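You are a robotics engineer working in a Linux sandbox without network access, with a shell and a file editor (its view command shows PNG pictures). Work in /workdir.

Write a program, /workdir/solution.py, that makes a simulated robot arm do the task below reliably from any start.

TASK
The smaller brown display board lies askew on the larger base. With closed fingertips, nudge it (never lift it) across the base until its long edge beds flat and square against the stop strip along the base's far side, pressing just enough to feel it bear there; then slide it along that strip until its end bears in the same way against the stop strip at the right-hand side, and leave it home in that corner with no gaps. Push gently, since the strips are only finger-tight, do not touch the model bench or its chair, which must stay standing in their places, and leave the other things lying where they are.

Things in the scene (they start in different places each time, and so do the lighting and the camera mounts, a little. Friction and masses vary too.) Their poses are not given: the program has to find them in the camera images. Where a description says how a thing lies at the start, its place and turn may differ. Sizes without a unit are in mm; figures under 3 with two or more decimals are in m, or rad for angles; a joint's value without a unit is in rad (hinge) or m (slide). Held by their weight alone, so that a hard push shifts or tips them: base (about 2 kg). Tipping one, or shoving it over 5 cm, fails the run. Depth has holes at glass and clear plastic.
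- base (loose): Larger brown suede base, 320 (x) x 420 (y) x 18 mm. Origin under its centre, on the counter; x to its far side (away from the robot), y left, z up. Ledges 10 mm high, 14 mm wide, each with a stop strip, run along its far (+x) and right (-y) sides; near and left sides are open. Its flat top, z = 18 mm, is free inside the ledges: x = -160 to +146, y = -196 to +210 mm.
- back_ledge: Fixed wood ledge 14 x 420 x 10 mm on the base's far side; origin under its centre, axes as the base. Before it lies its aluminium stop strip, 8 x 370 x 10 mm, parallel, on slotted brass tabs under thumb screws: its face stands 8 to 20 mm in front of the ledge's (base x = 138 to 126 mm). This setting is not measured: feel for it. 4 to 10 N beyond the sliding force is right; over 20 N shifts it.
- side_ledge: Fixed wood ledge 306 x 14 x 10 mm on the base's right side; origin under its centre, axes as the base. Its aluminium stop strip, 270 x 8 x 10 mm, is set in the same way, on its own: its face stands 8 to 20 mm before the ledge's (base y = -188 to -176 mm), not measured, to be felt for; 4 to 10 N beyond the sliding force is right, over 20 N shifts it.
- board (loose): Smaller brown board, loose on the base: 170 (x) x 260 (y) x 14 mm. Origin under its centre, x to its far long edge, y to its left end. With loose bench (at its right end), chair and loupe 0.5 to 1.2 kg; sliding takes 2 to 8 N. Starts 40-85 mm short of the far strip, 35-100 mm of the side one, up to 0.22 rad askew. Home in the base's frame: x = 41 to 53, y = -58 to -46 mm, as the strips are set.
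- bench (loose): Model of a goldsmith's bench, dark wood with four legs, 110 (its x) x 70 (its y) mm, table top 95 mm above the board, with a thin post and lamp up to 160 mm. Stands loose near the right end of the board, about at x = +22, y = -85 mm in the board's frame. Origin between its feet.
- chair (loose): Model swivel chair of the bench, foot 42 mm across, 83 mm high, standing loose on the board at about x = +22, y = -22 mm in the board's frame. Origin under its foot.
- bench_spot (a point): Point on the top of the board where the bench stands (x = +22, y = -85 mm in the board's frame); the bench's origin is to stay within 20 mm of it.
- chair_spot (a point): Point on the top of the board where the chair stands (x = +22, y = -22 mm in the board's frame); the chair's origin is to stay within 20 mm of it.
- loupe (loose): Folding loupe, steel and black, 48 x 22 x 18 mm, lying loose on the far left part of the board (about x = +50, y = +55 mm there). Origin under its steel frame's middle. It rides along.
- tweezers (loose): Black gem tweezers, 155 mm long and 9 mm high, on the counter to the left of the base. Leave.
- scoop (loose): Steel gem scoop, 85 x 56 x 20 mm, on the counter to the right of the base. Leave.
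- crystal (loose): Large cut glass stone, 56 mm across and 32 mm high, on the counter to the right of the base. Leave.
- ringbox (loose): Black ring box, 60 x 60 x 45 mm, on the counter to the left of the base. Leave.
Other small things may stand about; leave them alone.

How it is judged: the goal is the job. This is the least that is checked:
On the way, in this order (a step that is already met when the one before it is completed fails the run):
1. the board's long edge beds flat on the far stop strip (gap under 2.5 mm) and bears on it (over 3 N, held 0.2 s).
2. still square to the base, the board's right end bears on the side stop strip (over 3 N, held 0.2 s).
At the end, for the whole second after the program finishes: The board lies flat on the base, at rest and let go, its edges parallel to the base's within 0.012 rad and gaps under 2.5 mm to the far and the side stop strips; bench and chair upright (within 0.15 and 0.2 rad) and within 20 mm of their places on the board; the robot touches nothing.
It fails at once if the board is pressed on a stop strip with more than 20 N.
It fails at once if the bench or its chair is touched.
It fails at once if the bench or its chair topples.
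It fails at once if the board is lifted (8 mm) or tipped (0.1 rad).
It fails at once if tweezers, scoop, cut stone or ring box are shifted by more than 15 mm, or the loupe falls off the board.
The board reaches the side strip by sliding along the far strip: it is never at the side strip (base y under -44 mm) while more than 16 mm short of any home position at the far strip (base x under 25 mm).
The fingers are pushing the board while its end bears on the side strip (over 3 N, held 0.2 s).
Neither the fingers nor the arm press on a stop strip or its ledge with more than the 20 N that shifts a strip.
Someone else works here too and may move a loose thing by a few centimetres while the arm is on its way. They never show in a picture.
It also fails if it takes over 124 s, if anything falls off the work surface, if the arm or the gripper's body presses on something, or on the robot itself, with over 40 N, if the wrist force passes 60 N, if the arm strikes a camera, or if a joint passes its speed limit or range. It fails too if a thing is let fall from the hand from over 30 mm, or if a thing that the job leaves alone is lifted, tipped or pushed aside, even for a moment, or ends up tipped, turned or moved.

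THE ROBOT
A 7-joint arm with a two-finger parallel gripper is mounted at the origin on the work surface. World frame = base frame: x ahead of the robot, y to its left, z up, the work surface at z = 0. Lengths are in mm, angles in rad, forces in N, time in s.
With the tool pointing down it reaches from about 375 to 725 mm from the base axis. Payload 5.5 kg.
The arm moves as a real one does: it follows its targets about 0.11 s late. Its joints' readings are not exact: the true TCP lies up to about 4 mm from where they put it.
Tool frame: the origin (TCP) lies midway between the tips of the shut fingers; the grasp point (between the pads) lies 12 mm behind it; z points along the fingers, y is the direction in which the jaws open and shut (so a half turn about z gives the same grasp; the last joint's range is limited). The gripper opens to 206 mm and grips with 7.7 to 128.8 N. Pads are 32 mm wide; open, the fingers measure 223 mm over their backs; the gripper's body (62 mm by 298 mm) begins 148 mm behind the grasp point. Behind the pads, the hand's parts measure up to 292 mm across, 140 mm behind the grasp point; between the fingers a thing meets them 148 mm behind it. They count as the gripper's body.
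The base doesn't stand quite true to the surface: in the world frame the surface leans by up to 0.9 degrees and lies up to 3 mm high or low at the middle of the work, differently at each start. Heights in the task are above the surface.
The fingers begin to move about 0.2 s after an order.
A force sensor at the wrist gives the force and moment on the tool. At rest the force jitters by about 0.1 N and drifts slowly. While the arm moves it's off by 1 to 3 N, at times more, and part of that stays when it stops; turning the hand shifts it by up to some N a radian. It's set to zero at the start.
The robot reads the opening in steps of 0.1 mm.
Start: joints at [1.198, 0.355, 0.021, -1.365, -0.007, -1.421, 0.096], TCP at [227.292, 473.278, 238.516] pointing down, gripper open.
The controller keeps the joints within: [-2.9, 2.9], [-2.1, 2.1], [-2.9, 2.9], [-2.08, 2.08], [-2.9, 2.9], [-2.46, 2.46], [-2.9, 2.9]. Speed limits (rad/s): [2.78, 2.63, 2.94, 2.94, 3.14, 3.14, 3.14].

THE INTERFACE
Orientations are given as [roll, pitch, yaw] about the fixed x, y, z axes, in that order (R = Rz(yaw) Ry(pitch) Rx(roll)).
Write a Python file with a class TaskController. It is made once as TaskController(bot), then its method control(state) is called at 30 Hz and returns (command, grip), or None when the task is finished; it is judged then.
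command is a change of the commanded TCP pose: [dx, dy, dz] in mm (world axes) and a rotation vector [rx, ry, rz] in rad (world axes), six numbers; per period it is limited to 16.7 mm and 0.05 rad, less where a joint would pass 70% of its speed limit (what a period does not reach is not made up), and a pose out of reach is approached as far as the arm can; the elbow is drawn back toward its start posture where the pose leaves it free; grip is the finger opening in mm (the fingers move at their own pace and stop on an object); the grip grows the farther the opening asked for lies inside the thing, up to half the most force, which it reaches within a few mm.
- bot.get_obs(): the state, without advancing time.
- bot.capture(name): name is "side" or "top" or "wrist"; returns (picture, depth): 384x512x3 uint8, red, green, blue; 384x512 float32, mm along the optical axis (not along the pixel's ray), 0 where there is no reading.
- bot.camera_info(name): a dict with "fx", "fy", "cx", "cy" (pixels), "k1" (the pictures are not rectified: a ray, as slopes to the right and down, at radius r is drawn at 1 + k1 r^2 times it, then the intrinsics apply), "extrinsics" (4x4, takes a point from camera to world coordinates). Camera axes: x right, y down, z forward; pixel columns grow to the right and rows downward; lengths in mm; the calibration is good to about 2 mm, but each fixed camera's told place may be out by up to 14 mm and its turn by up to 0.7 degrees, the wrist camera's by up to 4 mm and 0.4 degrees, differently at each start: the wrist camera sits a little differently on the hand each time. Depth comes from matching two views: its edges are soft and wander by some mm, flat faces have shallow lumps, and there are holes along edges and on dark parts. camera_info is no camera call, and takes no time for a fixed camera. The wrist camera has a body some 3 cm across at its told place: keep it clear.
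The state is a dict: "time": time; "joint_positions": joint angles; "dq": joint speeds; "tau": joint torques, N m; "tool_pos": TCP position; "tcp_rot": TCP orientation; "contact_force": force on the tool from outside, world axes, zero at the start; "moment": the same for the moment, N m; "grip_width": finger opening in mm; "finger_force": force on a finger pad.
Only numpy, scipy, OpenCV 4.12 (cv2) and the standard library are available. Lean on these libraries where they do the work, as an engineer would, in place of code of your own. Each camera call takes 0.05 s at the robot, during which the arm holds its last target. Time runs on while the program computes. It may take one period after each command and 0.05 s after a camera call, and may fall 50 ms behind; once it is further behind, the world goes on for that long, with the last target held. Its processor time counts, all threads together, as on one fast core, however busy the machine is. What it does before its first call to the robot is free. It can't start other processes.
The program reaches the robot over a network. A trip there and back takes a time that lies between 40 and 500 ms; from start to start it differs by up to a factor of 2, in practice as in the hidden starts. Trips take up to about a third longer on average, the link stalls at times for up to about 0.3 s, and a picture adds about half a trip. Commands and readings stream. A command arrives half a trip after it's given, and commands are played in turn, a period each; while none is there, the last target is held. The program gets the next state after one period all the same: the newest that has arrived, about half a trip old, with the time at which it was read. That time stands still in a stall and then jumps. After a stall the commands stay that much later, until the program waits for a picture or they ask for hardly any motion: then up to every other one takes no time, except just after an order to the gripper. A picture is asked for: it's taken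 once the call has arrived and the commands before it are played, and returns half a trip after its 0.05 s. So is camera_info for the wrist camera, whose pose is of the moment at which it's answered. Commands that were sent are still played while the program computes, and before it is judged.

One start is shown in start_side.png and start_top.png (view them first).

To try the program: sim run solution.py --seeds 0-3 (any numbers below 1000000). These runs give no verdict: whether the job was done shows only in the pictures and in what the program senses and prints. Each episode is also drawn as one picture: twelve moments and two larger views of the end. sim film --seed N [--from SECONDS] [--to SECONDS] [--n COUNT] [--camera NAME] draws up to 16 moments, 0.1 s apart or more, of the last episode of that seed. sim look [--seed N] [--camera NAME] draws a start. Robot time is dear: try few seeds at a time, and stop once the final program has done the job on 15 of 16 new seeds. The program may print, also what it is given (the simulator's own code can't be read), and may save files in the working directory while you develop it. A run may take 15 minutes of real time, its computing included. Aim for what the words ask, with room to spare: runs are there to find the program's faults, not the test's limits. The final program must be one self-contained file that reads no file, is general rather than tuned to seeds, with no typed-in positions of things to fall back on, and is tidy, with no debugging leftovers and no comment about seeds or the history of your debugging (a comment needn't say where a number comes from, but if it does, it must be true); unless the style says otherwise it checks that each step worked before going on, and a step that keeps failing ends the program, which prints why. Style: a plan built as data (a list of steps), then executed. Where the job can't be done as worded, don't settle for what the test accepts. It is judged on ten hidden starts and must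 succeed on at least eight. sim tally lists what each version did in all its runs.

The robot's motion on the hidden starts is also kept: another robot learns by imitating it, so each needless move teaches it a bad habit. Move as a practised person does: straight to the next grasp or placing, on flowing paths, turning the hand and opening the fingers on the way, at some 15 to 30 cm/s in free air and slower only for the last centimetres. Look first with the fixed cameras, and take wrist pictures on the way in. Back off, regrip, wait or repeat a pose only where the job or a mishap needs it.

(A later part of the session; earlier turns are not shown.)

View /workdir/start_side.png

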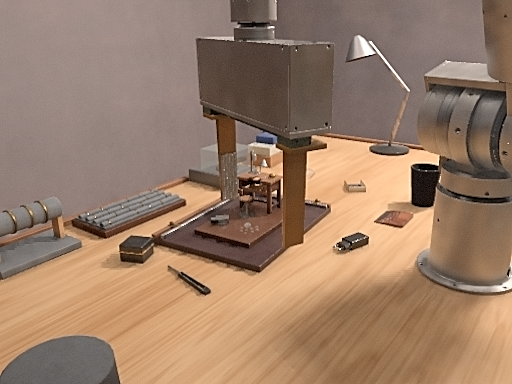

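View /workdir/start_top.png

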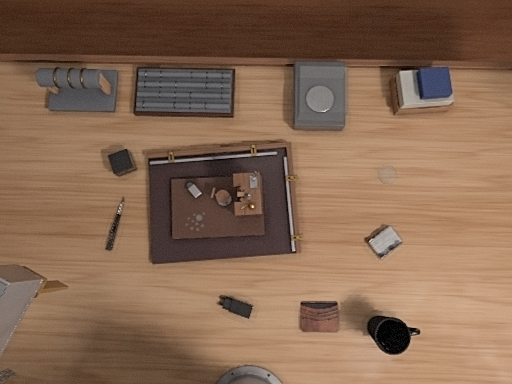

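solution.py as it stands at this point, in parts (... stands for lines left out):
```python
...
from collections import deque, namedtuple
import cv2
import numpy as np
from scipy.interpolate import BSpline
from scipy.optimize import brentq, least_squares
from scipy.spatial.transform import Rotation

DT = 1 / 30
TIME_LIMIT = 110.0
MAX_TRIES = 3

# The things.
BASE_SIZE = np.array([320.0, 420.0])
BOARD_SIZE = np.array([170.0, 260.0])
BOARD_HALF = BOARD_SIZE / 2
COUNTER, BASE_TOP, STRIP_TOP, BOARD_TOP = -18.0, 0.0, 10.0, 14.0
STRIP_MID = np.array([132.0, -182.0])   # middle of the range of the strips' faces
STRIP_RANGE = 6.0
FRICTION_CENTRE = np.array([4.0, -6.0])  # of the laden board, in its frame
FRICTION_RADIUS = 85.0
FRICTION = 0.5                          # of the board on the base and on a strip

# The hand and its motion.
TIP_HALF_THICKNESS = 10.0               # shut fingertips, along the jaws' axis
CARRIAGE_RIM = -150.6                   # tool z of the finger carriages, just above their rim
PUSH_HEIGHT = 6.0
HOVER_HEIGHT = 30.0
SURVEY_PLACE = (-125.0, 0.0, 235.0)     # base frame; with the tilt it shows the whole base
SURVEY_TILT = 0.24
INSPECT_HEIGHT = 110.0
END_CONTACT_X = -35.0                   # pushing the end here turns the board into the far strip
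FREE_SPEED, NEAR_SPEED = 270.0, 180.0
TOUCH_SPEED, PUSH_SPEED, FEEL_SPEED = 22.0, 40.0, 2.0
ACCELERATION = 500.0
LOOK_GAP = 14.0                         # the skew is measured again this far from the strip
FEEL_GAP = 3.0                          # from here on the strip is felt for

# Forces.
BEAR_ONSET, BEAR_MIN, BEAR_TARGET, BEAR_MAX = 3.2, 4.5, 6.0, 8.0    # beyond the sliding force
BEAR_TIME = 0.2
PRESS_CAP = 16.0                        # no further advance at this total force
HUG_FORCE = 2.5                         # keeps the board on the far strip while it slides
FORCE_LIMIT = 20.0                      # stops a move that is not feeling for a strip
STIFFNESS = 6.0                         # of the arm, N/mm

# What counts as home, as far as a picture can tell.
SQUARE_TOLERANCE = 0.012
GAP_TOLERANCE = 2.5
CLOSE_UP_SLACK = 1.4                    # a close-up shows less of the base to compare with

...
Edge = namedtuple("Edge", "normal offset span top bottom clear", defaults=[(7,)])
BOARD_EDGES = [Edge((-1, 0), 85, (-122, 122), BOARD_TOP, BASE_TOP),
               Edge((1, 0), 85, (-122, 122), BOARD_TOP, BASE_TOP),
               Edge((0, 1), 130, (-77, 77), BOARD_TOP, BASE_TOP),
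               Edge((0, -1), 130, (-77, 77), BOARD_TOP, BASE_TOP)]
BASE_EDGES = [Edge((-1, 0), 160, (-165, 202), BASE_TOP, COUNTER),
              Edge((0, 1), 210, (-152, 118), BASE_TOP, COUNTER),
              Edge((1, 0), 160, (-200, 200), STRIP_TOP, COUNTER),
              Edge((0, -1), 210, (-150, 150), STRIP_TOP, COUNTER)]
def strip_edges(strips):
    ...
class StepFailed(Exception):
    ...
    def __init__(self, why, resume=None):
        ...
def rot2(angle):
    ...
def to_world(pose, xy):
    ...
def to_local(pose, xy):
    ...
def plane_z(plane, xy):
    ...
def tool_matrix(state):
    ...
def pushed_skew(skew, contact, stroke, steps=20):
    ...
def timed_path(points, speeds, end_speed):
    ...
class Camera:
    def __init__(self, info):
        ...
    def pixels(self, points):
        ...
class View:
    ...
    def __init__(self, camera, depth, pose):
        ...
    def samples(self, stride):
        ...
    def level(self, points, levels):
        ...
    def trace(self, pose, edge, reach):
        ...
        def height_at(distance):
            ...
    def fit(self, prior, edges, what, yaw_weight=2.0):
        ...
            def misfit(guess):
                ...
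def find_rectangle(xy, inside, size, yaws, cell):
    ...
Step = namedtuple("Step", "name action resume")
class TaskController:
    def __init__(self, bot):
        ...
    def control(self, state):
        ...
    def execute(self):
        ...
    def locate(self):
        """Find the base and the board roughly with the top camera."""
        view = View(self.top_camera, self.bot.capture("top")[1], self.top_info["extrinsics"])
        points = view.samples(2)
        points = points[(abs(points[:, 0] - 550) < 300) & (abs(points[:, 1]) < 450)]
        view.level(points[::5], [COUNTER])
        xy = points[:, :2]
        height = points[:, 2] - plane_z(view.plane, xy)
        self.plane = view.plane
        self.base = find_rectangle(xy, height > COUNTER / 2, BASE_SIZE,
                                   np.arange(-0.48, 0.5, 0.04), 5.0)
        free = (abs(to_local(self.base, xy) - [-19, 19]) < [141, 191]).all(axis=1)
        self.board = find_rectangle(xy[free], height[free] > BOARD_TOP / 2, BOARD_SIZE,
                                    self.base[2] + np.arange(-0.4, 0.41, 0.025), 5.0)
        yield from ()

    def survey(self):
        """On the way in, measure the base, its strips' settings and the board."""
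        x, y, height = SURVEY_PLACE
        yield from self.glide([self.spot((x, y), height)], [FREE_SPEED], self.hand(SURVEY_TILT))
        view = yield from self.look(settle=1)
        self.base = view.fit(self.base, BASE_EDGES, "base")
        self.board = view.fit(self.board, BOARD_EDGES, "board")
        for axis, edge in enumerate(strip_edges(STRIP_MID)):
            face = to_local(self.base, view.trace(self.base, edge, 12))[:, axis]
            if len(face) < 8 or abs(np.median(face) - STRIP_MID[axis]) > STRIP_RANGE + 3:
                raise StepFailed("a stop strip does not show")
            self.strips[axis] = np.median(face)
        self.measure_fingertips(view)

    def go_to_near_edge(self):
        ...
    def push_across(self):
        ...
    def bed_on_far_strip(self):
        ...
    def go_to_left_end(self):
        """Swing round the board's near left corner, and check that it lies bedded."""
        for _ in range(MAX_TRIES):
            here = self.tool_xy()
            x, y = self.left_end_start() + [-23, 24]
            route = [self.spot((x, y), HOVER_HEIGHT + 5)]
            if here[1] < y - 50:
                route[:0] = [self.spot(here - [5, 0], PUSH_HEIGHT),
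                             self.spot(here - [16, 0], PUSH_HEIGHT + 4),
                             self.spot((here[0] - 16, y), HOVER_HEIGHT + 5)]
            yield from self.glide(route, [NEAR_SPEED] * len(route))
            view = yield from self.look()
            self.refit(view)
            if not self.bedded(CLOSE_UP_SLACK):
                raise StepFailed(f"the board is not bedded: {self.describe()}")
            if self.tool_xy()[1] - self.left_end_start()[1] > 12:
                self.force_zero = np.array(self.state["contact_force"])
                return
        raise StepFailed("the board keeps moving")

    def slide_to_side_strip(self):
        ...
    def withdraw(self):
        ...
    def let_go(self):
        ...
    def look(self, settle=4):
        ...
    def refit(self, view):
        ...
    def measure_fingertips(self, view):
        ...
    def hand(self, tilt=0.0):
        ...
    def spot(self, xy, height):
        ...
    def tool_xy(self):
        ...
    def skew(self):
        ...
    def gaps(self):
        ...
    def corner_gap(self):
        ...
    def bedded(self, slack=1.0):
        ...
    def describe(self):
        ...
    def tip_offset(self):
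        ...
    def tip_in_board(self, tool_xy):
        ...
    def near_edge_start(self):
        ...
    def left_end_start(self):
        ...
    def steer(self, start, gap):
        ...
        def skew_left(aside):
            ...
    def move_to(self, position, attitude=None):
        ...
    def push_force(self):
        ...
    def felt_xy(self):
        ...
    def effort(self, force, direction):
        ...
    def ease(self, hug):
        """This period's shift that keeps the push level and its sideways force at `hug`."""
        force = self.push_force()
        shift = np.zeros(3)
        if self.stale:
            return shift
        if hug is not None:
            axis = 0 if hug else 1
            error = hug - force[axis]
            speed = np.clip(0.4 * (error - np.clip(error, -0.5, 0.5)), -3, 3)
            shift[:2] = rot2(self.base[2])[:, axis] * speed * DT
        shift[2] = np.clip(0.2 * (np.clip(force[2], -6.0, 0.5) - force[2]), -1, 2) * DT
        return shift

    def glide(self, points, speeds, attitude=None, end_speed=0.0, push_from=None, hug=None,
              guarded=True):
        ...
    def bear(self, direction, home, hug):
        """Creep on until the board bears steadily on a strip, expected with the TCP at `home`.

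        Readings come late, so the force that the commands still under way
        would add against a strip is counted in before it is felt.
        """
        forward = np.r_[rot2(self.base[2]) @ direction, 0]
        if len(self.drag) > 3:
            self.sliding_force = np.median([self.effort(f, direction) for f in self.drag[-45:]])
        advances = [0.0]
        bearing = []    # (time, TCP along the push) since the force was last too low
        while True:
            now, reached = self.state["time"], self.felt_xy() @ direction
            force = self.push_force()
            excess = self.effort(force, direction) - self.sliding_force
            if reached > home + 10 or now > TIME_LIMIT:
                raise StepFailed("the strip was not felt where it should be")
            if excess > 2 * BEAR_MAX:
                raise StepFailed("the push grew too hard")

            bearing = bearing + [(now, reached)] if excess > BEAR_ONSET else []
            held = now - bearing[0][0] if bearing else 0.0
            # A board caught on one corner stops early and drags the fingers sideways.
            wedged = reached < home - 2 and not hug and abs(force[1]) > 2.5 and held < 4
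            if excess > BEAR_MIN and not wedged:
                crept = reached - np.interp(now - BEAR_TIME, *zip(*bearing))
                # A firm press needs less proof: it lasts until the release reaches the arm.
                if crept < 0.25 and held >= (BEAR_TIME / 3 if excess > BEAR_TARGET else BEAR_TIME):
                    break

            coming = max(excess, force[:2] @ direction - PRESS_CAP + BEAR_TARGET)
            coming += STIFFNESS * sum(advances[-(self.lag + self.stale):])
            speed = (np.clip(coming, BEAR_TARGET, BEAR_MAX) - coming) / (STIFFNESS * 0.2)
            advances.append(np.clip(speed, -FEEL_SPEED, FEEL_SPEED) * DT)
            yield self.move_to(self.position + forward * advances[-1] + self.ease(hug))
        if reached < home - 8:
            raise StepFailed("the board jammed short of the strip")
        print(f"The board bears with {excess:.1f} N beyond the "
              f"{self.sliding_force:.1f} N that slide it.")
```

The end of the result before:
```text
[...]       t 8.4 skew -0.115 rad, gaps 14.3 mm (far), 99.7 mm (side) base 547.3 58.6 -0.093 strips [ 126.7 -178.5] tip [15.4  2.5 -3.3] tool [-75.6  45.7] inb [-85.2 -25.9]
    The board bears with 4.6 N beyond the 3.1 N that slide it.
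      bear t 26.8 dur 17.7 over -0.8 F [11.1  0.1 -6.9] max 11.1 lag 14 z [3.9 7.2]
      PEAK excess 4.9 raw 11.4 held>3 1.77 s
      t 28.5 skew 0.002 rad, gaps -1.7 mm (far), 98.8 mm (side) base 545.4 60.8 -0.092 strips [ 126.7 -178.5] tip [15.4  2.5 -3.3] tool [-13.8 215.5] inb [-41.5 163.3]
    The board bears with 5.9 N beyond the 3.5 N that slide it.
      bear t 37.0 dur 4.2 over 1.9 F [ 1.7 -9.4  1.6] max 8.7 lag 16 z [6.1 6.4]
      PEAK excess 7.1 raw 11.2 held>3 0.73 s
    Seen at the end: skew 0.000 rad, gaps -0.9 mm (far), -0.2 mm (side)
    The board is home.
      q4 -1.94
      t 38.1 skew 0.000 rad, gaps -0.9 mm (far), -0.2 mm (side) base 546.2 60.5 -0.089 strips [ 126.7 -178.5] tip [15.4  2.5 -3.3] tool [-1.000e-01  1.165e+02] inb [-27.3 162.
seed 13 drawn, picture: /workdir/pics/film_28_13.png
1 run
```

```bash
cd /workdir; cat > ed.py <<'E'
s=open('solution.py').read()
def rep(a,b):
    global s
    assert s.count(a)==1,a
    s=s.replace(a,b)
rep('PRESS_CAP = 16.0','PRESS_CAP = 17.0')
rep('''        shift[2] = np.clip(0.2 * (np.clip(force[2], -6.0, 0.5) - force[2]), -1, 2) * DT
''','''        # Bearing down adds drag, which a push that is already hard cannot afford.
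        most_down = 6.0 if np.linalg.norm(force[:2]) < PRESS_CAP - 3 else 1.0
        shift[2] = np.clip(0.2 * (np.clip(force[2], -most_down, 0.5) - force[2]), -1, 2) * DT
''')
rep('''        advances = [0.0]
''','''        deadline = min(self.state["time"] + FEEL_TIME_LIMIT, TIME_LIMIT)
        advances = [0.0]
''')
rep('or now > TIME_LIMIT:','or now > deadline:')
rep('TIME_LIMIT = 110.0\n','TIME_LIMIT = 110.0\nFEEL_TIME_LIMIT = 25.0\n')
rep('self.glide(route, [NEAR_SPEED] * len(route))','self.glide(route, [NEAR_SPEED] * len(route), self.hand())')
rep('# of the arm, N/mm','# of the arm, roughly, in N/mm')
rep('# shut fingertips, along the jaws\' axis','# shut fingers where they meet the board\'s end')
open('solution.py','w').write(s)
E
python3 ed.py; cat solution.py; awk 'length>100' solution.py
```

```text
"""Nudge the display board into the corner of its base with closed fingertips.

The board is steered square while it crosses the base, bedded on the far stop
strip by feel, and slid along that strip until it bears on the side strip.
Units are mm, rad, N and s.  A pose is (x, y, yaw) in the world; heights are
measured from the base's flat top.
"""
from collections import deque, namedtuple

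import cv2
import numpy as np
from scipy.interpolate import BSpline
from scipy.optimize import brentq, least_squares
from scipy.spatial.transform import Rotation

DT = 1 / 30
TIME_LIMIT = 110.0
FEEL_TIME_LIMIT = 25.0
MAX_TRIES = 3

# The things.
BASE_SIZE = np.array([320.0, 420.0])
BOARD_SIZE = np.array([170.0, 260.0])
BOARD_HALF = BOARD_SIZE / 2
COUNTER, BASE_TOP, STRIP_TOP, BOARD_TOP = -18.0, 0.0, 10.0, 14.0
STRIP_MID = np.array([132.0, -182.0])   # middle of the range of the strips' faces
STRIP_RANGE = 6.0
FRICTION_CENTRE = np.array([4.0, -6.0])  # of the laden board, in its frame
FRICTION_RADIUS = 85.0
FRICTION = 0.5                          # of the board on the base and on a strip

# The hand and its motion.
TIP_HALF_THICKNESS = 10.0               # shut fingers where they meet the board's end
CARRIAGE_RIM = -150.6                   # tool z of the finger carriages, just above their rim
PUSH_HEIGHT = 6.0
HOVER_HEIGHT = 30.0
SURVEY_PLACE = (-125.0, 0.0, 235.0)     # base frame; with the tilt it shows the whole base
SURVEY_TILT = 0.24
INSPECT_HEIGHT = 110.0
END_CONTACT_X = -35.0                   # pushing the end here turns the board into the far strip
FREE_SPEED, NEAR_SPEED = 270.0, 180.0
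TOUCH_SPEED, PUSH_SPEED, FEEL_SPEED = 22.0, 40.0, 2.0
ACCELERATION = 500.0
LOOK_GAP = 14.0                         # the skew is measured again this far from the strip
FEEL_GAP = 3.0                          # from here on the strip is felt for

# Forces.
BEAR_ONSET, BEAR_MIN, BEAR_TARGET, BEAR_MAX = 3.2, 4.5, 6.0, 8.0    # beyond the sliding force
BEAR_TIME = 0.2
PRESS_CAP = 17.0                        # no further advance at this total force
HUG_FORCE = 2.5                         # keeps the board on the far strip while it slides
FORCE_LIMIT = 20.0                      # stops a move that is not feeling for a strip
STIFFNESS = 6.0                         # of the arm, roughly, in N/mm

# What counts as home, as far as a picture can tell.
SQUARE_TOLERANCE = 0.012
GAP_TOLERANCE = 2.5
CLOSE_UP_SLACK = 1.4                    # a close-up shows less of the base to compare with

# A straight step in height: its outward normal, its distance along that normal,
# its extent along the edge (all in its owner's frame), the heights on either side,
# and the distances before it at which the ground must lie low.
Edge = namedtuple("Edge", "normal offset span top bottom clear", defaults=[(7,)])
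BOARD_EDGES = [Edge((-1, 0), 85, (-122, 122), BOARD_TOP, BASE_TOP),
               Edge((1, 0), 85, (-122, 122), BOARD_TOP, BASE_TOP),
               Edge((0, 1), 130, (-77, 77), BOARD_TOP, BASE_TOP),
               Edge((0, -1), 130, (-77, 77), BOARD_TOP, BASE_TOP)]
BASE_EDGES = [Edge((-1, 0), 160, (-165, 202), BASE_TOP, COUNTER),
              Edge((0, 1), 210, (-152, 118), BASE_TOP, COUNTER),
              Edge((1, 0), 160, (-200, 200), STRIP_TOP, COUNTER),
              Edge((0, -1), 210, (-150, 150), STRIP_TOP, COUNTER)]


def strip_edges(strips):
    """The faces of the far and the side strip, given their base x and base y."""
    clear = (7, 12, 17)     # tells a strip from the equally high ledge behind it
    return [Edge((-1, 0), -strips[0], (-160, 198), STRIP_TOP, BASE_TOP, clear),
            Edge((0, 1), strips[1], (-140, 115), STRIP_TOP, BASE_TOP, clear)]


class StepFailed(Exception):
    """A step's check failed; `resume` may name the step to take up again."""

    def __init__(self, why, resume=None):
        super().__init__(why)
        self.resume = resume


# ---------------------------------------------------------------- geometry

def rot2(angle):
    c, s = np.cos(angle), np.sin(angle)
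    return np.array([[c, -s], [s, c]])


def to_world(pose, xy):
    return pose[:2] + np.asarray(xy) @ rot2(pose[2]).T


def to_local(pose, xy):
    return (np.asarray(xy) - pose[:2]) @ rot2(pose[2])


def plane_z(plane, xy):
    return xy @ plane[:2] + plane[2]


def tool_matrix(state):
    matrix = np.eye(4)
    matrix[:3, :3] = Rotation.from_euler("xyz", state["tcp_rot"]).as_matrix()
    matrix[:3, 3] = state["tool_pos"]
    return matrix


def pushed_skew(skew, contact, stroke, steps=20):
    """The board's skew after a sticking push at `contact` (quasi-static model)."""
    for _ in range(steps):
        arm = rot2(skew) @ (contact - FRICTION_CENTRE)
        turn = arm[0] * stroke[1] - arm[1] * stroke[0]
        skew += turn / steps / (FRICTION_RADIUS ** 2 + arm @ arm)
    return skew


def timed_path(points, speeds, end_speed):
    """Sample a rounded polyline once per period; `speeds` holds one limit per leg.

    Returns the positions and the share of the way done at each of them.
    """
    points = np.asarray(points, float)
    legs = len(points) - 1
    degree = min(2, legs)
    knots = np.r_[[0] * degree, np.linspace(0, 1, legs + 2 - degree), [1] * degree]
    u = np.linspace(0, 1, 200)
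    curve = BSpline(knots, points, degree)(u)
    ds = np.maximum(np.linalg.norm(np.diff(curve, axis=0), axis=1), 1e-6)
    s = np.r_[0, np.cumsum(ds)]
    limit = np.asarray(speeds, float)[np.minimum((u * legs).astype(int), legs - 1)]
    limit[0], limit[-1] = 0.0, end_speed
    ramp = min(ACCELERATION, 3 * max(speeds))
    v = np.sqrt((limit ** 2 + 2 * ramp * abs(s[:, None] - s)).min(axis=1))
    t = np.r_[0, np.cumsum(2 * ds / (v[1:] + v[:-1]))]
    done = np.interp(np.linspace(0, t[-1], int(t[-1] / DT) + 2)[1:], t, s)
    return np.column_stack([np.interp(done, s, axis) for axis in curve.T]), done / s[-1]


# -------------------------------------------------------------- perception

class Camera:
    def __init__(self, info):
        self.focal = np.array([info["fx"], info["fy"]])
        self.centre = np.array([info["cx"], info["cy"]])
        self.k1 = info["k1"]
        rows, columns = np.mgrid[:384, :512]
        drawn = (np.dstack([columns, rows]) - self.centre) / self.focal
        slopes = drawn
        for _ in range(3):
            slopes = drawn / (1 + self.k1 * (slopes ** 2).sum(axis=-1, keepdims=True))
        self.rays = np.dstack([slopes, np.ones(rows.shape)]).astype(np.float32)

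    def pixels(self, points):
        slopes = points[..., :2] / points[..., 2:]
        drawn = slopes * (1 + self.k1 * (slopes ** 2).sum(axis=-1, keepdims=True))
        return (drawn * self.focal + self.centre).astype(np.float32)


class View:
    """One depth picture, turned into heights above the base's top."""

    def __init__(self, camera, depth, pose):
        self.camera, self.pose = camera, pose
        depth = cv2.medianBlur(depth, 3)
        depth[depth == 0] = np.nan
        self.points = cv2.transform(camera.rays * depth[..., None], pose[:3])
        self.plane = self.heights = None

    def samples(self, stride):
        points = self.points[::stride, ::stride].reshape(-1, 3)
        return points[np.isfinite(points[:, 2])].astype(float)

    def level(self, points, levels):
        """Fit the base's top plane to points that lie at the given known heights."""
        levels = np.array(levels)
        if len(points) < 300:
            raise StepFailed("too little of the scene shows in the depth picture")
        z = points[:, 2]
        shifts = np.arange(-8.0, 45.0, 1.5)
        votes = [np.sqrt((abs(z[:, None] - shift - levels) < 3).sum(axis=0)).sum()
                 for shift in shifts]
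        plane = np.array([0.0, 0.0, shifts[np.argmax(votes)]])
        terms = np.c_[points[:, :2], np.ones(len(points))]
        for tolerance in (7, 6, 4, 3):
            height = z - terms @ plane
            nearest = levels[abs(height[:, None] - levels).argmin(axis=1)]
            good = abs(height - nearest) < tolerance
            plane = np.linalg.lstsq(terms[good], (z - nearest)[good], rcond=None)[0]
        self.plane = plane
        self.heights = cv2.transform(self.points, np.array([[-plane[0], -plane[1], 1, -plane[2]]]))

    def trace(self, pose, edge, reach):
        """World points of the edge's step, sought within `reach` of where `pose` has it."""
        pad = max(edge.clear) + 1
        normal = np.array(edge.normal, float)
        along = np.arange(*edge.span, 4.0)[:, None] * abs(normal[::-1])
        stations = to_world(pose, normal * edge.offset + along)
        normal = rot2(pose[2]) @ normal
        middle = (edge.top + edge.bottom) / 2
        # A face turned to the camera shows at half height, a hidden one at its top edge.
        facing = (self.pose[:2, 3] - stations) @ normal > 0
        across = np.arange(-reach - pad, reach + pad + 1.0)
        xy = stations[:, None] + across[:, None] * normal
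        z = plane_z(self.plane, xy) + np.where(facing, middle, edge.top)[:, None]
        pixels = self.camera.pixels((np.dstack([xy, z]) - self.pose[:3, 3]) @ self.pose[:3, :3])
        profile = cv2.remap(self.heights, pixels, None, cv2.INTER_LINEAR, borderValue=np.nan)

        def height_at(distance):
            return profile[:, pad + distance:pad + distance + 2 * reach + 1]

        found = (height_at(0) >= middle) & (height_at(1) < middle)
        found &= abs(height_at(-6) - edge.top) < 3
        for distance in edge.clear:
            found &= abs(height_at(distance + 1) - edge.bottom) < 3
        row, column = np.nonzero(found)
        if len(row) < 4:
            return np.empty((0, 2))
        inner, outer = height_at(0)[found], height_at(1)[found]
        offset = across[pad + column] + (inner - middle) / (inner - outer)
        return stations[row] + offset[:, None] * normal

    def fit(self, prior, edges, what, yaw_weight=2.0):
        """Refine a pose on its edges; what the picture does not fix stays as it was."""
        pose = prior
        for reach, loss in ((60, "soft_l1"), (8, "cauchy")):
            traces = [self.trace(pose, edge, reach) for edge in edges]
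            if sum(map(len, traces)) < 20:
                raise StepFailed(f"the {what} does not show where it was expected")

            def misfit(guess):
                errors = [to_local(guess, points) @ edge.normal - edge.offset
                          for edge, points in zip(edges, traces)]
                return np.concatenate(errors + [(guess - prior) * [0.02, 0.02, yaw_weight]])

            pose = least_squares(misfit, pose, loss=loss, x_scale=[1, 1, 0.01], xtol=1e-5).x
        return pose


def find_rectangle(xy, inside, size, yaws, cell):
    """Pose of the rectangle that covers most points marked inside and fewest others."""
    cells = np.round(size / cell).astype(int)
    weights = np.where(inside, 1.0, -1.0)
    best_score, best_pose = -np.inf, None
    for yaw in yaws:
        turned = xy @ rot2(yaw) / cell
        corner = turned.min(axis=0)
        index = (turned - corner).astype(int)
        shape = index.max(axis=0) + 1
        grid = np.bincount(np.ravel_multi_index(index.T, shape), weights, shape.prod())
        score = cv2.boxFilter(grid.reshape(shape), -1, cells[::-1].tolist(), normalize=False,
                              borderType=cv2.BORDER_CONSTANT)
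        if score.max() > best_score:
            peak = np.unravel_index(score.argmax(), shape)
            best_score = score.max()
            best_pose = np.r_[rot2(yaw) @ (peak + corner + cells % 2 / 2) * cell, yaw]
    covered = (abs(to_local(best_pose, xy)) < size / 2).all(axis=1)
    if inside[covered].mean() < 0.75:
        raise StepFailed("the base and its board do not show in the top picture")
    return best_pose


# -------------------------------------------------------------- controller

Step = namedtuple("Step", "name action resume")


class TaskController:
    def __init__(self, bot):
        self.bot = bot
        self.top_info = bot.camera_info("top")
        self.top_camera = Camera(self.top_info)
        wrist_info = bot.camera_info("wrist")
        self.wrist_camera = Camera(wrist_info)
        self.state = bot.get_obs()
        self.wrist_mount = np.linalg.inv(tool_matrix(self.state)) @ wrist_info["extrinsics"]

        self.position = np.array(self.state["tool_pos"], float)       # as commanded
        self.attitude = Rotation.from_euler("xyz", self.state["tcp_rot"])
        self.sent = deque([self.position] * 40, maxlen=40)
        self.lag = 14       # periods from a command to the reading that shows it
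        self.stale = 0      # periods since the last fresh reading
        self.force_zero = np.zeros(3)

        self.base = self.board = self.plane = None
        self.strips = STRIP_MID.copy()
        # Where the wrist camera sees the fingertips, in the tool frame.
        self.tip_front = self.tip_middle = self.tip_drop = 0.0
        self.drag = []      # forces felt during the current push
        self.sliding_force = 5.0    # the middle of its range, until it has been felt

        # Each step checks its own outcome; `resume` is where the plan goes on if it fails.
        self.plan = [
            Step("locate", self.locate, "locate"),
            Step("survey", self.survey, "survey"),
            Step("go to near edge", self.go_to_near_edge, "survey"),
            Step("push across", self.push_across, "survey"),
            Step("bed on far strip", self.bed_on_far_strip, "survey"),
            Step("go to left end", self.go_to_left_end, "survey"),
            Step("slide to side strip", self.slide_to_side_strip, "go to left end"),
            Step("withdraw", self.withdraw, "survey"),
        ]
        self.commands = self.execute()

    def control(self, state):
        self.stale = self.stale + 1 if state["time"] == self.state["time"] else 0
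        self.state = state
        command = next(self.commands, None)
        return None if command is None else (command, 0.0)

    def execute(self):
        names = [step.name for step in self.plan]
        failures = dict.fromkeys(names, 0)
        index = 0
        while index < len(self.plan):
            step = self.plan[index]
            try:
                yield from step.action()
                index += 1
            except StepFailed as failure:
                print(f"'{step.name}' failed: {failure}")
                failures[step.name] += 1
                yield from self.let_go()
                if failures[step.name] >= MAX_TRIES or self.state["time"] > TIME_LIMIT - 20:
                    print(f"Giving up at '{step.name}': {failure}")
                    return
                index = names.index(failure.resume or step.resume)
        print("The board is home.")

    # ---- steps

    def locate(self):
        """Find the base and the board roughly with the top camera."""
        view = View(self.top_camera, self.bot.capture("top")[1], self.top_info["extrinsics"])
        points = view.samples(2)
< truncated lines 342-386 >
...."""
        self.drag = []
        start = self.near_edge_start() - [max(FEEL_GAP - self.corner_gap(), 0), 0]
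        lead_in = [self.spot(start - [back, 0], PUSH_HEIGHT) for back in (14, 5, 0)]
        speeds = [NEAR_SPEED / 2, PUSH_SPEED, TOUCH_SPEED]
        if self.corner_gap() < FEEL_GAP + 2:
            yield from self.glide(lead_in, speeds)
            return
        for _ in range(MAX_TRIES):
            goal = self.steer(start, min(LOOK_GAP, self.gaps()[0] * 0.55))
            yield from self.glide(lead_in + [self.spot(goal, PUSH_HEIGHT)], speeds + [PUSH_SPEED],
                                  push_from=start)
            view = yield from self.look()
            self.board = view.fit(self.board, BOARD_EDGES, "board")
            start, lead_in, speeds = self.tool_xy(), [], []
            if abs(self.tip_in_board(start)[0] + BOARD_HALF[0]) > 6:
                raise StepFailed("the board is not at the fingertips")
            lined_up = self.gaps()[0] < LOOK_GAP + 6 and abs(self.skew()) < 0.08
            if lined_up or self.corner_gap() < FEEL_GAP + 2:
                return

    def bed_on_far_strip(self):
        """Take out the last skew, then feel the long edge onto the strip."""
        start = self.tool_xy()
        if self.corner_gap() > FEEL_GAP + 1:
            goal = self.steer(start, FEEL_GAP)
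            yield from self.glide([self.spot(goal, PUSH_HEIGHT)], [TOUCH_SPEED],
                                  end_speed=FEEL_SPEED, push_from=start)
        home = self.strips[0] - BOARD_SIZE[0] - self.tip_front
        yield from self.bear(np.array([1.0, 0.0]), home, hug=0.0)
        centre = [self.strips[0] - BOARD_HALF[0], to_local(self.base, self.board[:2])[1]]
        self.board = np.r_[to_world(self.base, centre), self.base[2]]

    def go_to_left_end(self):
        """Swing round the board's near left corner, and check that it lies bedded."""
        for _ in range(MAX_TRIES):
            here = self.tool_xy()
            x, y = self.left_end_start() + [-23, 24]
            route = [self.spot((x, y), HOVER_HEIGHT + 5)]
            if here[1] < y - 50:
                route[:0] = [self.spot(here - [5, 0], PUSH_HEIGHT),
                             self.spot(here - [16, 0], PUSH_HEIGHT + 4),
                             self.spot((here[0] - 16, y), HOVER_HEIGHT + 5)]
            yield from self.glide(route, [NEAR_SPEED] * len(route), self.hand())
            view = yield from self.look()
            self.refit(view)
            if not self.bedded(CLOSE_UP_SLACK):
                raise StepFailed(f"the board is not bedded: {self.describe()}")
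            if self.tool_xy()[1] - self.left_end_start()[1] > 12:
                self.force_zero = np.array(self.state["contact_force"])
                return
        raise StepFailed("the board keeps moving")

    def slide_to_side_strip(self):
        """Slide the board along the far strip, then feel its end onto the side strip."""
        self.drag = []
        start = self.left_end_start()
        home = start[1] - self.gaps()[1]
        goal = np.array([start[0] + HUG_FORCE / STIFFNESS, home + FEEL_GAP])
        start[1] = max(start[1], goal[1] + 1)
        route = [self.spot(xy, PUSH_HEIGHT) for xy in (start + [0, 14], start + [0, 5], start, goal)]
        yield from self.glide(route, [NEAR_SPEED / 2, PUSH_SPEED, TOUCH_SPEED, PUSH_SPEED],
                              end_speed=FEEL_SPEED, push_from=start, hug=HUG_FORCE)
        yield from self.bear(np.array([0.0, -1.0]), -home, hug=HUG_FORCE)
        self.board = np.r_[to_world(self.base, self.strips + BOARD_HALF * [-1, 1]), self.base[2]]

    def withdraw(self):
        """Draw the fingers off the board and up, and check that it is home."""
        here = self.tool_xy()
        route = [self.spot(here + [0, 5], PUSH_HEIGHT), self.spot(here + [0, 18], PUSH_HEIGHT + 3),
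                 self.spot(here + [-10, 25], INSPECT_HEIGHT)]
        yield from self.glide(route, [NEAR_SPEED] * 3)
        view = yield from self.look()
        self.refit(view)
        print(f"Seen at the end: {self.describe()}")
        if not self.bedded():
            raise StepFailed("the board has left the far strip")
        if self.gaps()[1] > GAP_TOLERANCE:
            raise StepFailed("the board is short of the side strip", resume="go to left end")

    def let_go(self):
        """After a failure, take the fingers off the board and rise clear of it."""
        if self.board is None:
            return
        here = self.tool_xy()
        height = self.position[2] - self.spot(here, 0)[2]
        if height > 2 * HOVER_HEIGHT:
            return
        x, y = self.tip_in_board(here)
        away = here + ([0, 12] if y - BOARD_HALF[1] > -x - BOARD_HALF[0] else [-12, 0])
        yield from self.glide([self.spot(away, height + 3), self.spot(away, 130)],
                              [NEAR_SPEED] * 2, guarded=False)

    # ---- where things are (planar positions are in the base's frame)

    def look(self, settle=4):
        for _ in range(settle):
            yield self.move_to(self.position)
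        depth = self.bot.capture("wrist")[1]
        self.state = self.bot.get_obs()
        view = View(self.wrist_camera, depth, tool_matrix(self.state) @ self.wrist_mount)
        points = view.samples(5)
        near = (abs(to_local(self.base, points[:, :2])) < BASE_SIZE / 2 + 50).all(axis=1)
        view.level(points[near & (points[:, 2] < 65)], [COUNTER, BASE_TOP, BOARD_TOP])
        self.plane = view.plane
        return view

    def refit(self, view):
        self.base = view.fit(self.base, BASE_EDGES + strip_edges(self.strips), "base",
                             yaw_weight=250.0)
        self.board = view.fit(self.board, BOARD_EDGES, "board")

    def measure_fingertips(self, view):
        """Find the shut fingers in the picture, which takes out the camera's mounting error."""
        tool = view.pose @ np.linalg.inv(self.wrist_mount)
        x, y, z = np.moveaxis((view.points - tool[:3, 3]) @ tool[:3, :3], -1, 0)
        fingers = (abs(x - 15) < 10) & (abs(y) < 25) & (z > -70) & (z < -15)
        carriages = (abs(x - 27) < 8) & (abs(abs(y) - 27) < 9) & (abs(z - CARRIAGE_RIM) < 22)
        columns = np.flatnonzero(carriages.sum(axis=0) > 8)
        if fingers.sum() < 50 or len(columns) < 20 or self.state["grip_width"] > 3:
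            raise StepFailed("the shut fingers do not show in the wrist picture")
        rim_rows = carriages[:, columns].argmax(axis=0) + 3
        self.tip_front = np.median(x[fingers])
        self.tip_middle = np.mean(y[fingers])
        self.tip_drop = np.clip(np.nanmedian(z[rim_rows, columns]) - CARRIAGE_RIM, -4, 4)

    def hand(self, tilt=0.0):
        """Fingers down with the camera toward the far side; a tilt makes it look ahead."""
        return Rotation.from_euler("xyz", [np.pi, -tilt, self.base[2]])

    def spot(self, xy, height):
        xy = to_world(self.base, xy)
        return np.r_[xy, plane_z(self.plane, xy) + height + self.tip_drop]

    def tool_xy(self):
        return to_local(self.base, self.position[:2])

    def skew(self):
        return self.board[2] - self.base[2]

    def gaps(self):
        """How far the board's centre is from home, toward the far and the side strip."""
        return (self.strips - to_local(self.base, self.board[:2])) * [1, -1] - BOARD_HALF

    def corner_gap(self):
        return self.gaps()[0] - BOARD_HALF[1] * abs(np.sin(self.skew()))

    def bedded(self, slack=1.0):
        return (abs(self.skew()) < SQUARE_TOLERANCE * slack
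                and self.gaps()[0] < GAP_TOLERANCE * slack)

    def describe(self):
        far_gap, side_gap = self.gaps()
        return f"skew {self.skew():.3f} rad, gaps {far_gap:.1f} mm (far), {side_gap:.1f} mm (side)"

    def tip_offset(self):
        """From the TCP to where the fingertips meet the near edge: a corner, if it is askew."""
        corner = TIP_HALF_THICKNESS * np.clip(self.skew() / 0.05, -0.8, 0.8)
        return np.array([self.tip_front, corner - self.tip_middle])

    def tip_in_board(self, tool_xy):
        return to_local(self.board, to_world(self.base, tool_xy + self.tip_offset()))

    def near_edge_start(self):
        """Where the TCP is when the fingertips meet the near edge, a little on its lagging side."""
        contact = [-BOARD_HALF[0], FRICTION_CENTRE[1] + 120 * self.skew()]
        return to_local(self.base, to_world(self.board, contact)) - self.tip_offset()

    def left_end_start(self):
        """Where the TCP is when the back of a finger meets the left end."""
        contact = to_local(self.base, to_world(self.board, [END_CONTACT_X, BOARD_HALF[1]]))
        return contact + [0, TIP_HALF_THICKNESS + self.tip_middle]

    def steer(self, start, gap):
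        """End of the straight stroke that leaves the board square, `gap` from the far strip."""
        contact = self.tip_in_board(start)
        ahead = max(self.strips[0] - gap - BOARD_SIZE[0] - self.tip_front - start[0], 0.0)

        def skew_left(aside):
            return pushed_skew(self.skew(), contact, (ahead, aside))

        aside = brentq(skew_left, -100, 100, xtol=0.01)
        return start + [ahead, np.clip(aside, -1.4 * ahead, 1.4 * ahead)]

    # ---- motion and touch

    def move_to(self, position, attitude=None):
        command = np.r_[position - self.position, 0, 0, 0]
        if attitude is not None:
            command[3:] = (attitude * self.attitude.inv()).as_rotvec()
            self.attitude = attitude
        self.position = position
        self.sent.append(position)
        return command

    def push_force(self):
        """The force that the fingers put on the world, in the base's axes."""
        force = self.force_zero - self.state["contact_force"]
        return np.r_[force[:2] @ rot2(self.base[2]), force[2]]

    def felt_xy(self):
        return to_local(self.base, self.state["tool_pos"][:2])

    def effort(self, force, direction):
        """Force along a push, less the friction from bearing down and from hugging the strip."""
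        hugging = max(force[0], 0.0) if direction[1] else 0.0
        return force[:2] @ direction - FRICTION * (hugging - force[2])

    def ease(self, hug):
        """This period's shift that keeps the push level and its sideways force at `hug`."""
        force = self.push_force()
        shift = np.zeros(3)
        if self.stale:
            return shift
        if hug is not None:
            axis = 0 if hug else 1
            error = hug - force[axis]
            speed = np.clip(0.4 * (error - np.clip(error, -0.5, 0.5)), -3, 3)
            shift[:2] = rot2(self.base[2])[:, axis] * speed * DT
        # Bearing down adds drag, which a push that is already hard cannot afford.
        most_down = 6.0 if np.linalg.norm(force[:2]) < PRESS_CAP - 3 else 1.0
        shift[2] = np.clip(0.2 * (np.clip(force[2], -most_down, 0.5) - force[2]), -1, 2) * DT
        return shift

    def glide(self, points, speeds, attitude=None, end_speed=0.0, push_from=None, hug=None,
              guarded=True):
        """Follow a rounded path; beyond `push_from` the board is pushed and its drag recorded."""
        path, shares = timed_path([self.position] + points, speeds, end_speed)
        first = self.attitude
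        turn = np.zeros(3) if attitude is None else (attitude * first.inv()).as_rotvec()
        trim = np.zeros(3)
        lags = []
        leaving = np.linalg.norm(self.push_force()) if push_from is None else 0.0
        for position, share in zip(path, shares):
            force = self.push_force()
            if guarded and np.linalg.norm(force) > FORCE_LIMIT + leaving:
                raise StepFailed("the fingers met something hard on the way")
            if push_from is not None:
                stroke = to_local(self.base, points[-1][:2]) - push_from
                if (self.felt_xy() - push_from) @ stroke > 3 * np.linalg.norm(stroke):
                    self.drag.append(force)
                    trim += self.ease(hug)
            if np.linalg.norm(self.sent[-1] - self.sent[-20]) > 100 and not self.stale:
                misses = np.linalg.norm(np.array(self.sent) - self.state["tool_pos"], axis=1)
                lags.append(len(self.sent) - misses.argmin())
            yield self.move_to(position + trim, Rotation.from_rotvec(turn * share) * first)
        if len(lags) > 10:
            self.lag = int(np.median(lags))

    def bear(self, direction, home, hug):
        """Creep on until the board bears steadily on a strip, expected with the TCP at `home`.

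        Readings come late, so the force that the commands still under way
        would add against a strip is counted in before it is felt.
        """
        forward = np.r_[rot2(self.base[2]) @ direction, 0]
        if len(self.drag) > 3:
            self.sliding_force = np.median([self.effort(f, direction) for f in self.drag[-45:]])
        deadline = min(self.state["time"] + FEEL_TIME_LIMIT, TIME_LIMIT)
        advances = [0.0]
        bearing = []    # (time, TCP along the push) since the force was last too low
        while True:
            now, reached = self.state["time"], self.felt_xy() @ direction
            force = self.push_force()
            excess = self.effort(force, direction) - self.sliding_force
            if reached > home + 10 or now > deadline:
                raise StepFailed("the strip was not felt where it should be")
            if excess > 2 * BEAR_MAX:
                raise StepFailed("the push grew too hard")

            bearing = bearing + [(now, reached)] if excess > BEAR_ONSET else []
            held = now - bearing[0][0] if bearing else 0.0
            # A board caught on one corner stops early and drags the fingers sideways.
            wedged = reached < home - 2 and not hug and abs(force[1]) > 2.5 and held < 4
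            if excess > BEAR_MIN and not wedged:
                crept = reached - np.interp(now - BEAR_TIME, *zip(*bearing))
                # A firm press needs less proof: it lasts until the release reaches the arm.
                if crept < 0.25 and held >= (BEAR_TIME / 3 if excess > BEAR_TARGET else BEAR_TIME):
                    break

            coming = max(excess, force[:2] @ direction - PRESS_CAP + BEAR_TARGET)
            coming += STIFFNESS * sum(advances[-(self.lag + self.stale):])
            speed = (np.clip(coming, BEAR_TARGET, BEAR_MAX) - coming) / (STIFFNESS * 0.2)
            advances.append(np.clip(speed, -FEEL_SPEED, FEEL_SPEED) * DT)
            yield self.move_to(self.position + forward * advances[-1] + self.ease(hug))
        if reached < home - 8:
            raise StepFailed("the board jammed short of the strip")
        print(f"The board bears with {excess:.1f} N beyond the "
              f"{self.sliding_force:.1f} N that slide it.")
            if np.linalg.norm(self.state["tool_pos"] - self.position) > 5:  # met the end of its reach
        route = [self.spot(xy, PUSH_HEIGHT) for xy in (start + [0, 14], start + [0, 5], start, goal)]
```

```bash
cd /workdir; cat > ed.py <<'E'
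s=open('solution.py').read()
def rep(a,b):
    global s
    assert s.count(a)==1,a
    s=s.replace(a,b)
rep('''    def level(self, points, levels):
        """Fit the base's top plane to points that lie at the given known heights."""''','''    def level(self, points, levels, prior, reach):
        """Fit the base's top plane, within `reach` of `prior`, to points at known heights."""''')
rep('''        shifts = np.arange(-8.0, 45.0, 1.5)
        votes = [np.sqrt((abs(z[:, None] - shift - levels) < 3).sum(axis=0)).sum()
                 for shift in shifts]
        plane = np.array([0.0, 0.0, shifts[np.argmax(votes)]])
''','''        misses = (z - plane_z(prior, points[:, :2]))[:, None] - levels
        shifts = np.arange(-reach, reach + 1, 1.5)
        votes = [np.sqrt((abs(misses - shift) < 3).sum(axis=0)).sum() for shift in shifts]
        plane = prior + [0, 0, shifts[np.argmax(votes)]]
''')
rep('''        points = points[(abs(points[:, 0] - 550) < 300) & (abs(points[:, 1]) < 450)]
        view.level(points[::5], [COUNTER])''','''        points = points[(abs(points[:, :2] - WORKSPACE_MID) < WORKSPACE_HALF).all(axis=1)]
        view.level(points[::5], [COUNTER], np.array([0.0, 0.0, -COUNTER]), 30)''')
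rep('''# The hand and its motion.
''','''# The hand and its motion.
WORKSPACE_MID, WORKSPACE_HALF = (550.0, 0.0), (300.0, 450.0)    # the arm's reach and a margin
''')
rep('def look(self, settle=4):\n','def look(self, settle=4, level_reach=7.5):\n        """Take a wrist picture once the arm has had `settle` periods to catch up."""\n')
rep('self.look(settle=1)','self.look(settle=1, level_reach=30)')
rep('[COUNTER, BASE_TOP, BOARD_TOP])','[COUNTER, BASE_TOP, BOARD_TOP],\n                   self.plane, level_reach)')
rep('import brentq, least_squares','import least_squares, minimize_scalar')
a=s.index('        ahead = max(self.strips[0] - gap'); b=s.index('    # ---- motion and touch')
s=s[:a]+'''        ahead = max(self.strips[0] - gap - BOARD_SIZE[0] - self.tip_front - start[0], 0.1)
        most = 1.4 * ahead      # any more sideways and the fingertips would slip
        aside = minimize_scalar(lambda y: pushed_skew(self.skew(), contact, (ahead, y)) ** 2,
                                bounds=(-most, most), method="bounded", options={"xatol": 0.05}).x
        return start + [ahead, aside]

'''+s[b:]
rep('if here[1] < y - 50:','if here[0] < x - 25:    # still behind the near edge')
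rep('''            if np.linalg.norm(self.state["tool_pos"] - self.position) > 5:  # met the end of its reach
''','''            if np.linalg.norm(self.state["tool_pos"] - self.position) > 5:
                # The arm met the end of its reach, and such motion is not made up.
''')
rep('''        route = [self.spot(xy, PUSH_HEIGHT) for xy in (start + [0, 14], start + [0, 5], start, goal)]
''','''        route = [self.spot(start + [0, back], PUSH_HEIGHT) for back in (14, 5, 0)]
        route.append(self.spot(goal, PUSH_HEIGHT))
''')
rep('''# What counts as home''','''# A push: its direction in the base's frame, the axis across it and the force kept on that axis.
Push = namedtuple("Push", "direction side_axis side_force")
TO_FAR_STRIP = Push(np.array([1.0, 0.0]), 1, 0.0)
TO_SIDE_STRIP = Push(np.array([0.0, -1.0]), 0, HUG_FORCE)

# What counts as home''')
rep('self.bear(np.array([1.0, 0.0]), home, hug=0.0)','self.bear(TO_FAR_STRIP, home)')
rep('self.bear(np.array([0.0, -1.0]), -home, hug=HUG_FORCE)','self.bear(TO_SIDE_STRIP, -home)')
rep('push_from=start, hug=HUG_FORCE)','push_from=start, push=TO_SIDE_STRIP)')
rep('def effort(self, force, direction):','def effort(self, force, push):')
rep('''if direction[1] else 0.0
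        return force[:2] @ direction''','''if push is TO_SIDE_STRIP else 0.0
        return force[:2] @ push.direction''')
rep('''    def ease(self, hug):
        """This period's shift that keeps the push level and its sideways force at `hug`."""''','''    def ease(self, push):
        """This period's shift that keeps the force level and, given a push, right sideways."""''')
rep('''        if hug is not None:
            axis = 0 if hug else 1
            error = hug - force[axis]
''','''        if push is not None:
            error = push.side_force - force[push.side_axis]
''')
rep('[:, axis] * speed * DT','[:, push.side_axis] * speed * DT')
rep('push_from=None, hug=None,','push_from=None, push=None,')
s=s.replace('self.ease(hug)','self.ease(push)').replace('self.effort(f, direction)','self.effort(f, push)').replace('self.effort(force, direction)','self.effort(force, push)')
rep('def bear(self, direction, home, hug):','def bear(self, push, home):')
rep('        forward = np.r_[','        direction = push.direction\n        forward = np.r_[')
rep('wedged = reached < home - 2 and not hug and abs(force[1]) > 2.5 and held < 4','wedged = (push is TO_FAR_STRIP and reached < home - 2 and abs(force[1]) > 2.5\n                      and held < 4)')
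open('solution.py','w').write(s)
E
python3 ed.py; awk 'length>100' solution.py; grep -n hug solution.py; sim run solution.py --seeds 100-103
```

```text
598:        """Force along a push, less the friction from bearing down and from hugging the strip."""
599:        hugging = max(force[0], 0.0) if push is TO_SIDE_STRIP else 0.0
600:        return force[:2] @ push.direction - FRICTION * (hugging - force[2])
seed 100: ran (22.68 s, 0.05 s of it while the program computed)
  peaks (forces smoothed over 0.04 s; joint_speed as a share of its limit): {'wrist_N': 16.78, 'joint_speed': 0.2}
  printed:
    The board bears with 5.4 N beyond the 2.4 N that slide it.
    The board bears with 6.6 N beyond the 3.8 N that slide it.
    Seen at the end: skew -0.001 rad, gaps 0.5 mm (far), 1.3 mm (side)
    The board is home.
seed 101: ran (25.37 s, 0.06 s of it while the program computed)
  peaks (forces smoothed over 0.04 s; joint_speed as a share of its limit): {'wrist_N': 17.26, 'joint_speed': 0.2}
  printed:
    The board bears with 5.0 N beyond the 5.7 N that slide it.
    The board bears with 6.1 N beyond the 5.6 N that slide it.
    Seen at the end: skew -0.000 rad, gaps -0.0 mm (far), 1.2 mm (side)
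    The board is home.
seed 102: ran (23.72 s, 0.06 s of it while the program computed)
  peaks (forces smoothed over 0.04 s; joint_speed as a share of its limit): {'wrist_N': 13.6, 'joint_speed': 0.18}
  printed:
    The board bears with 5.2 N beyond the 3.8 N that slide it.
    The board bears with 6.1 N beyond the 3.1 N that slide it.
    Seen at the end: skew 0.001 rad, gaps -0.6 mm (far), 0.4 mm (side)
    The board is home.
seed 103: ran (24.24 s, 0.05 s of it while the program computed)
  peaks (forces smoothed over 0.04 s; joint_speed as a share of its limit): {'wrist_N': 12.84, 'joint_speed': 0.17}
  printed:
    The board bears with 4.5 N beyond the 2.5 N that slide it.
    The board bears with 4.8 N beyond the 3.5 N that slide it.
    Seen at the end: skew -0.004 rad, gaps -0.2 mm (far), -0.3 mm (side)
    The board is home.
seed 100 drawn, picture: /workdir/pics/film_32_100.png
seed 101 drawn, picture: /workdir/pics/film_32_101.png
seed 102 drawn, picture: /workdir/pics/film_32_102.png
seed 103 drawn, picture: /workdir/pics/film_32_103.png
4 run
```

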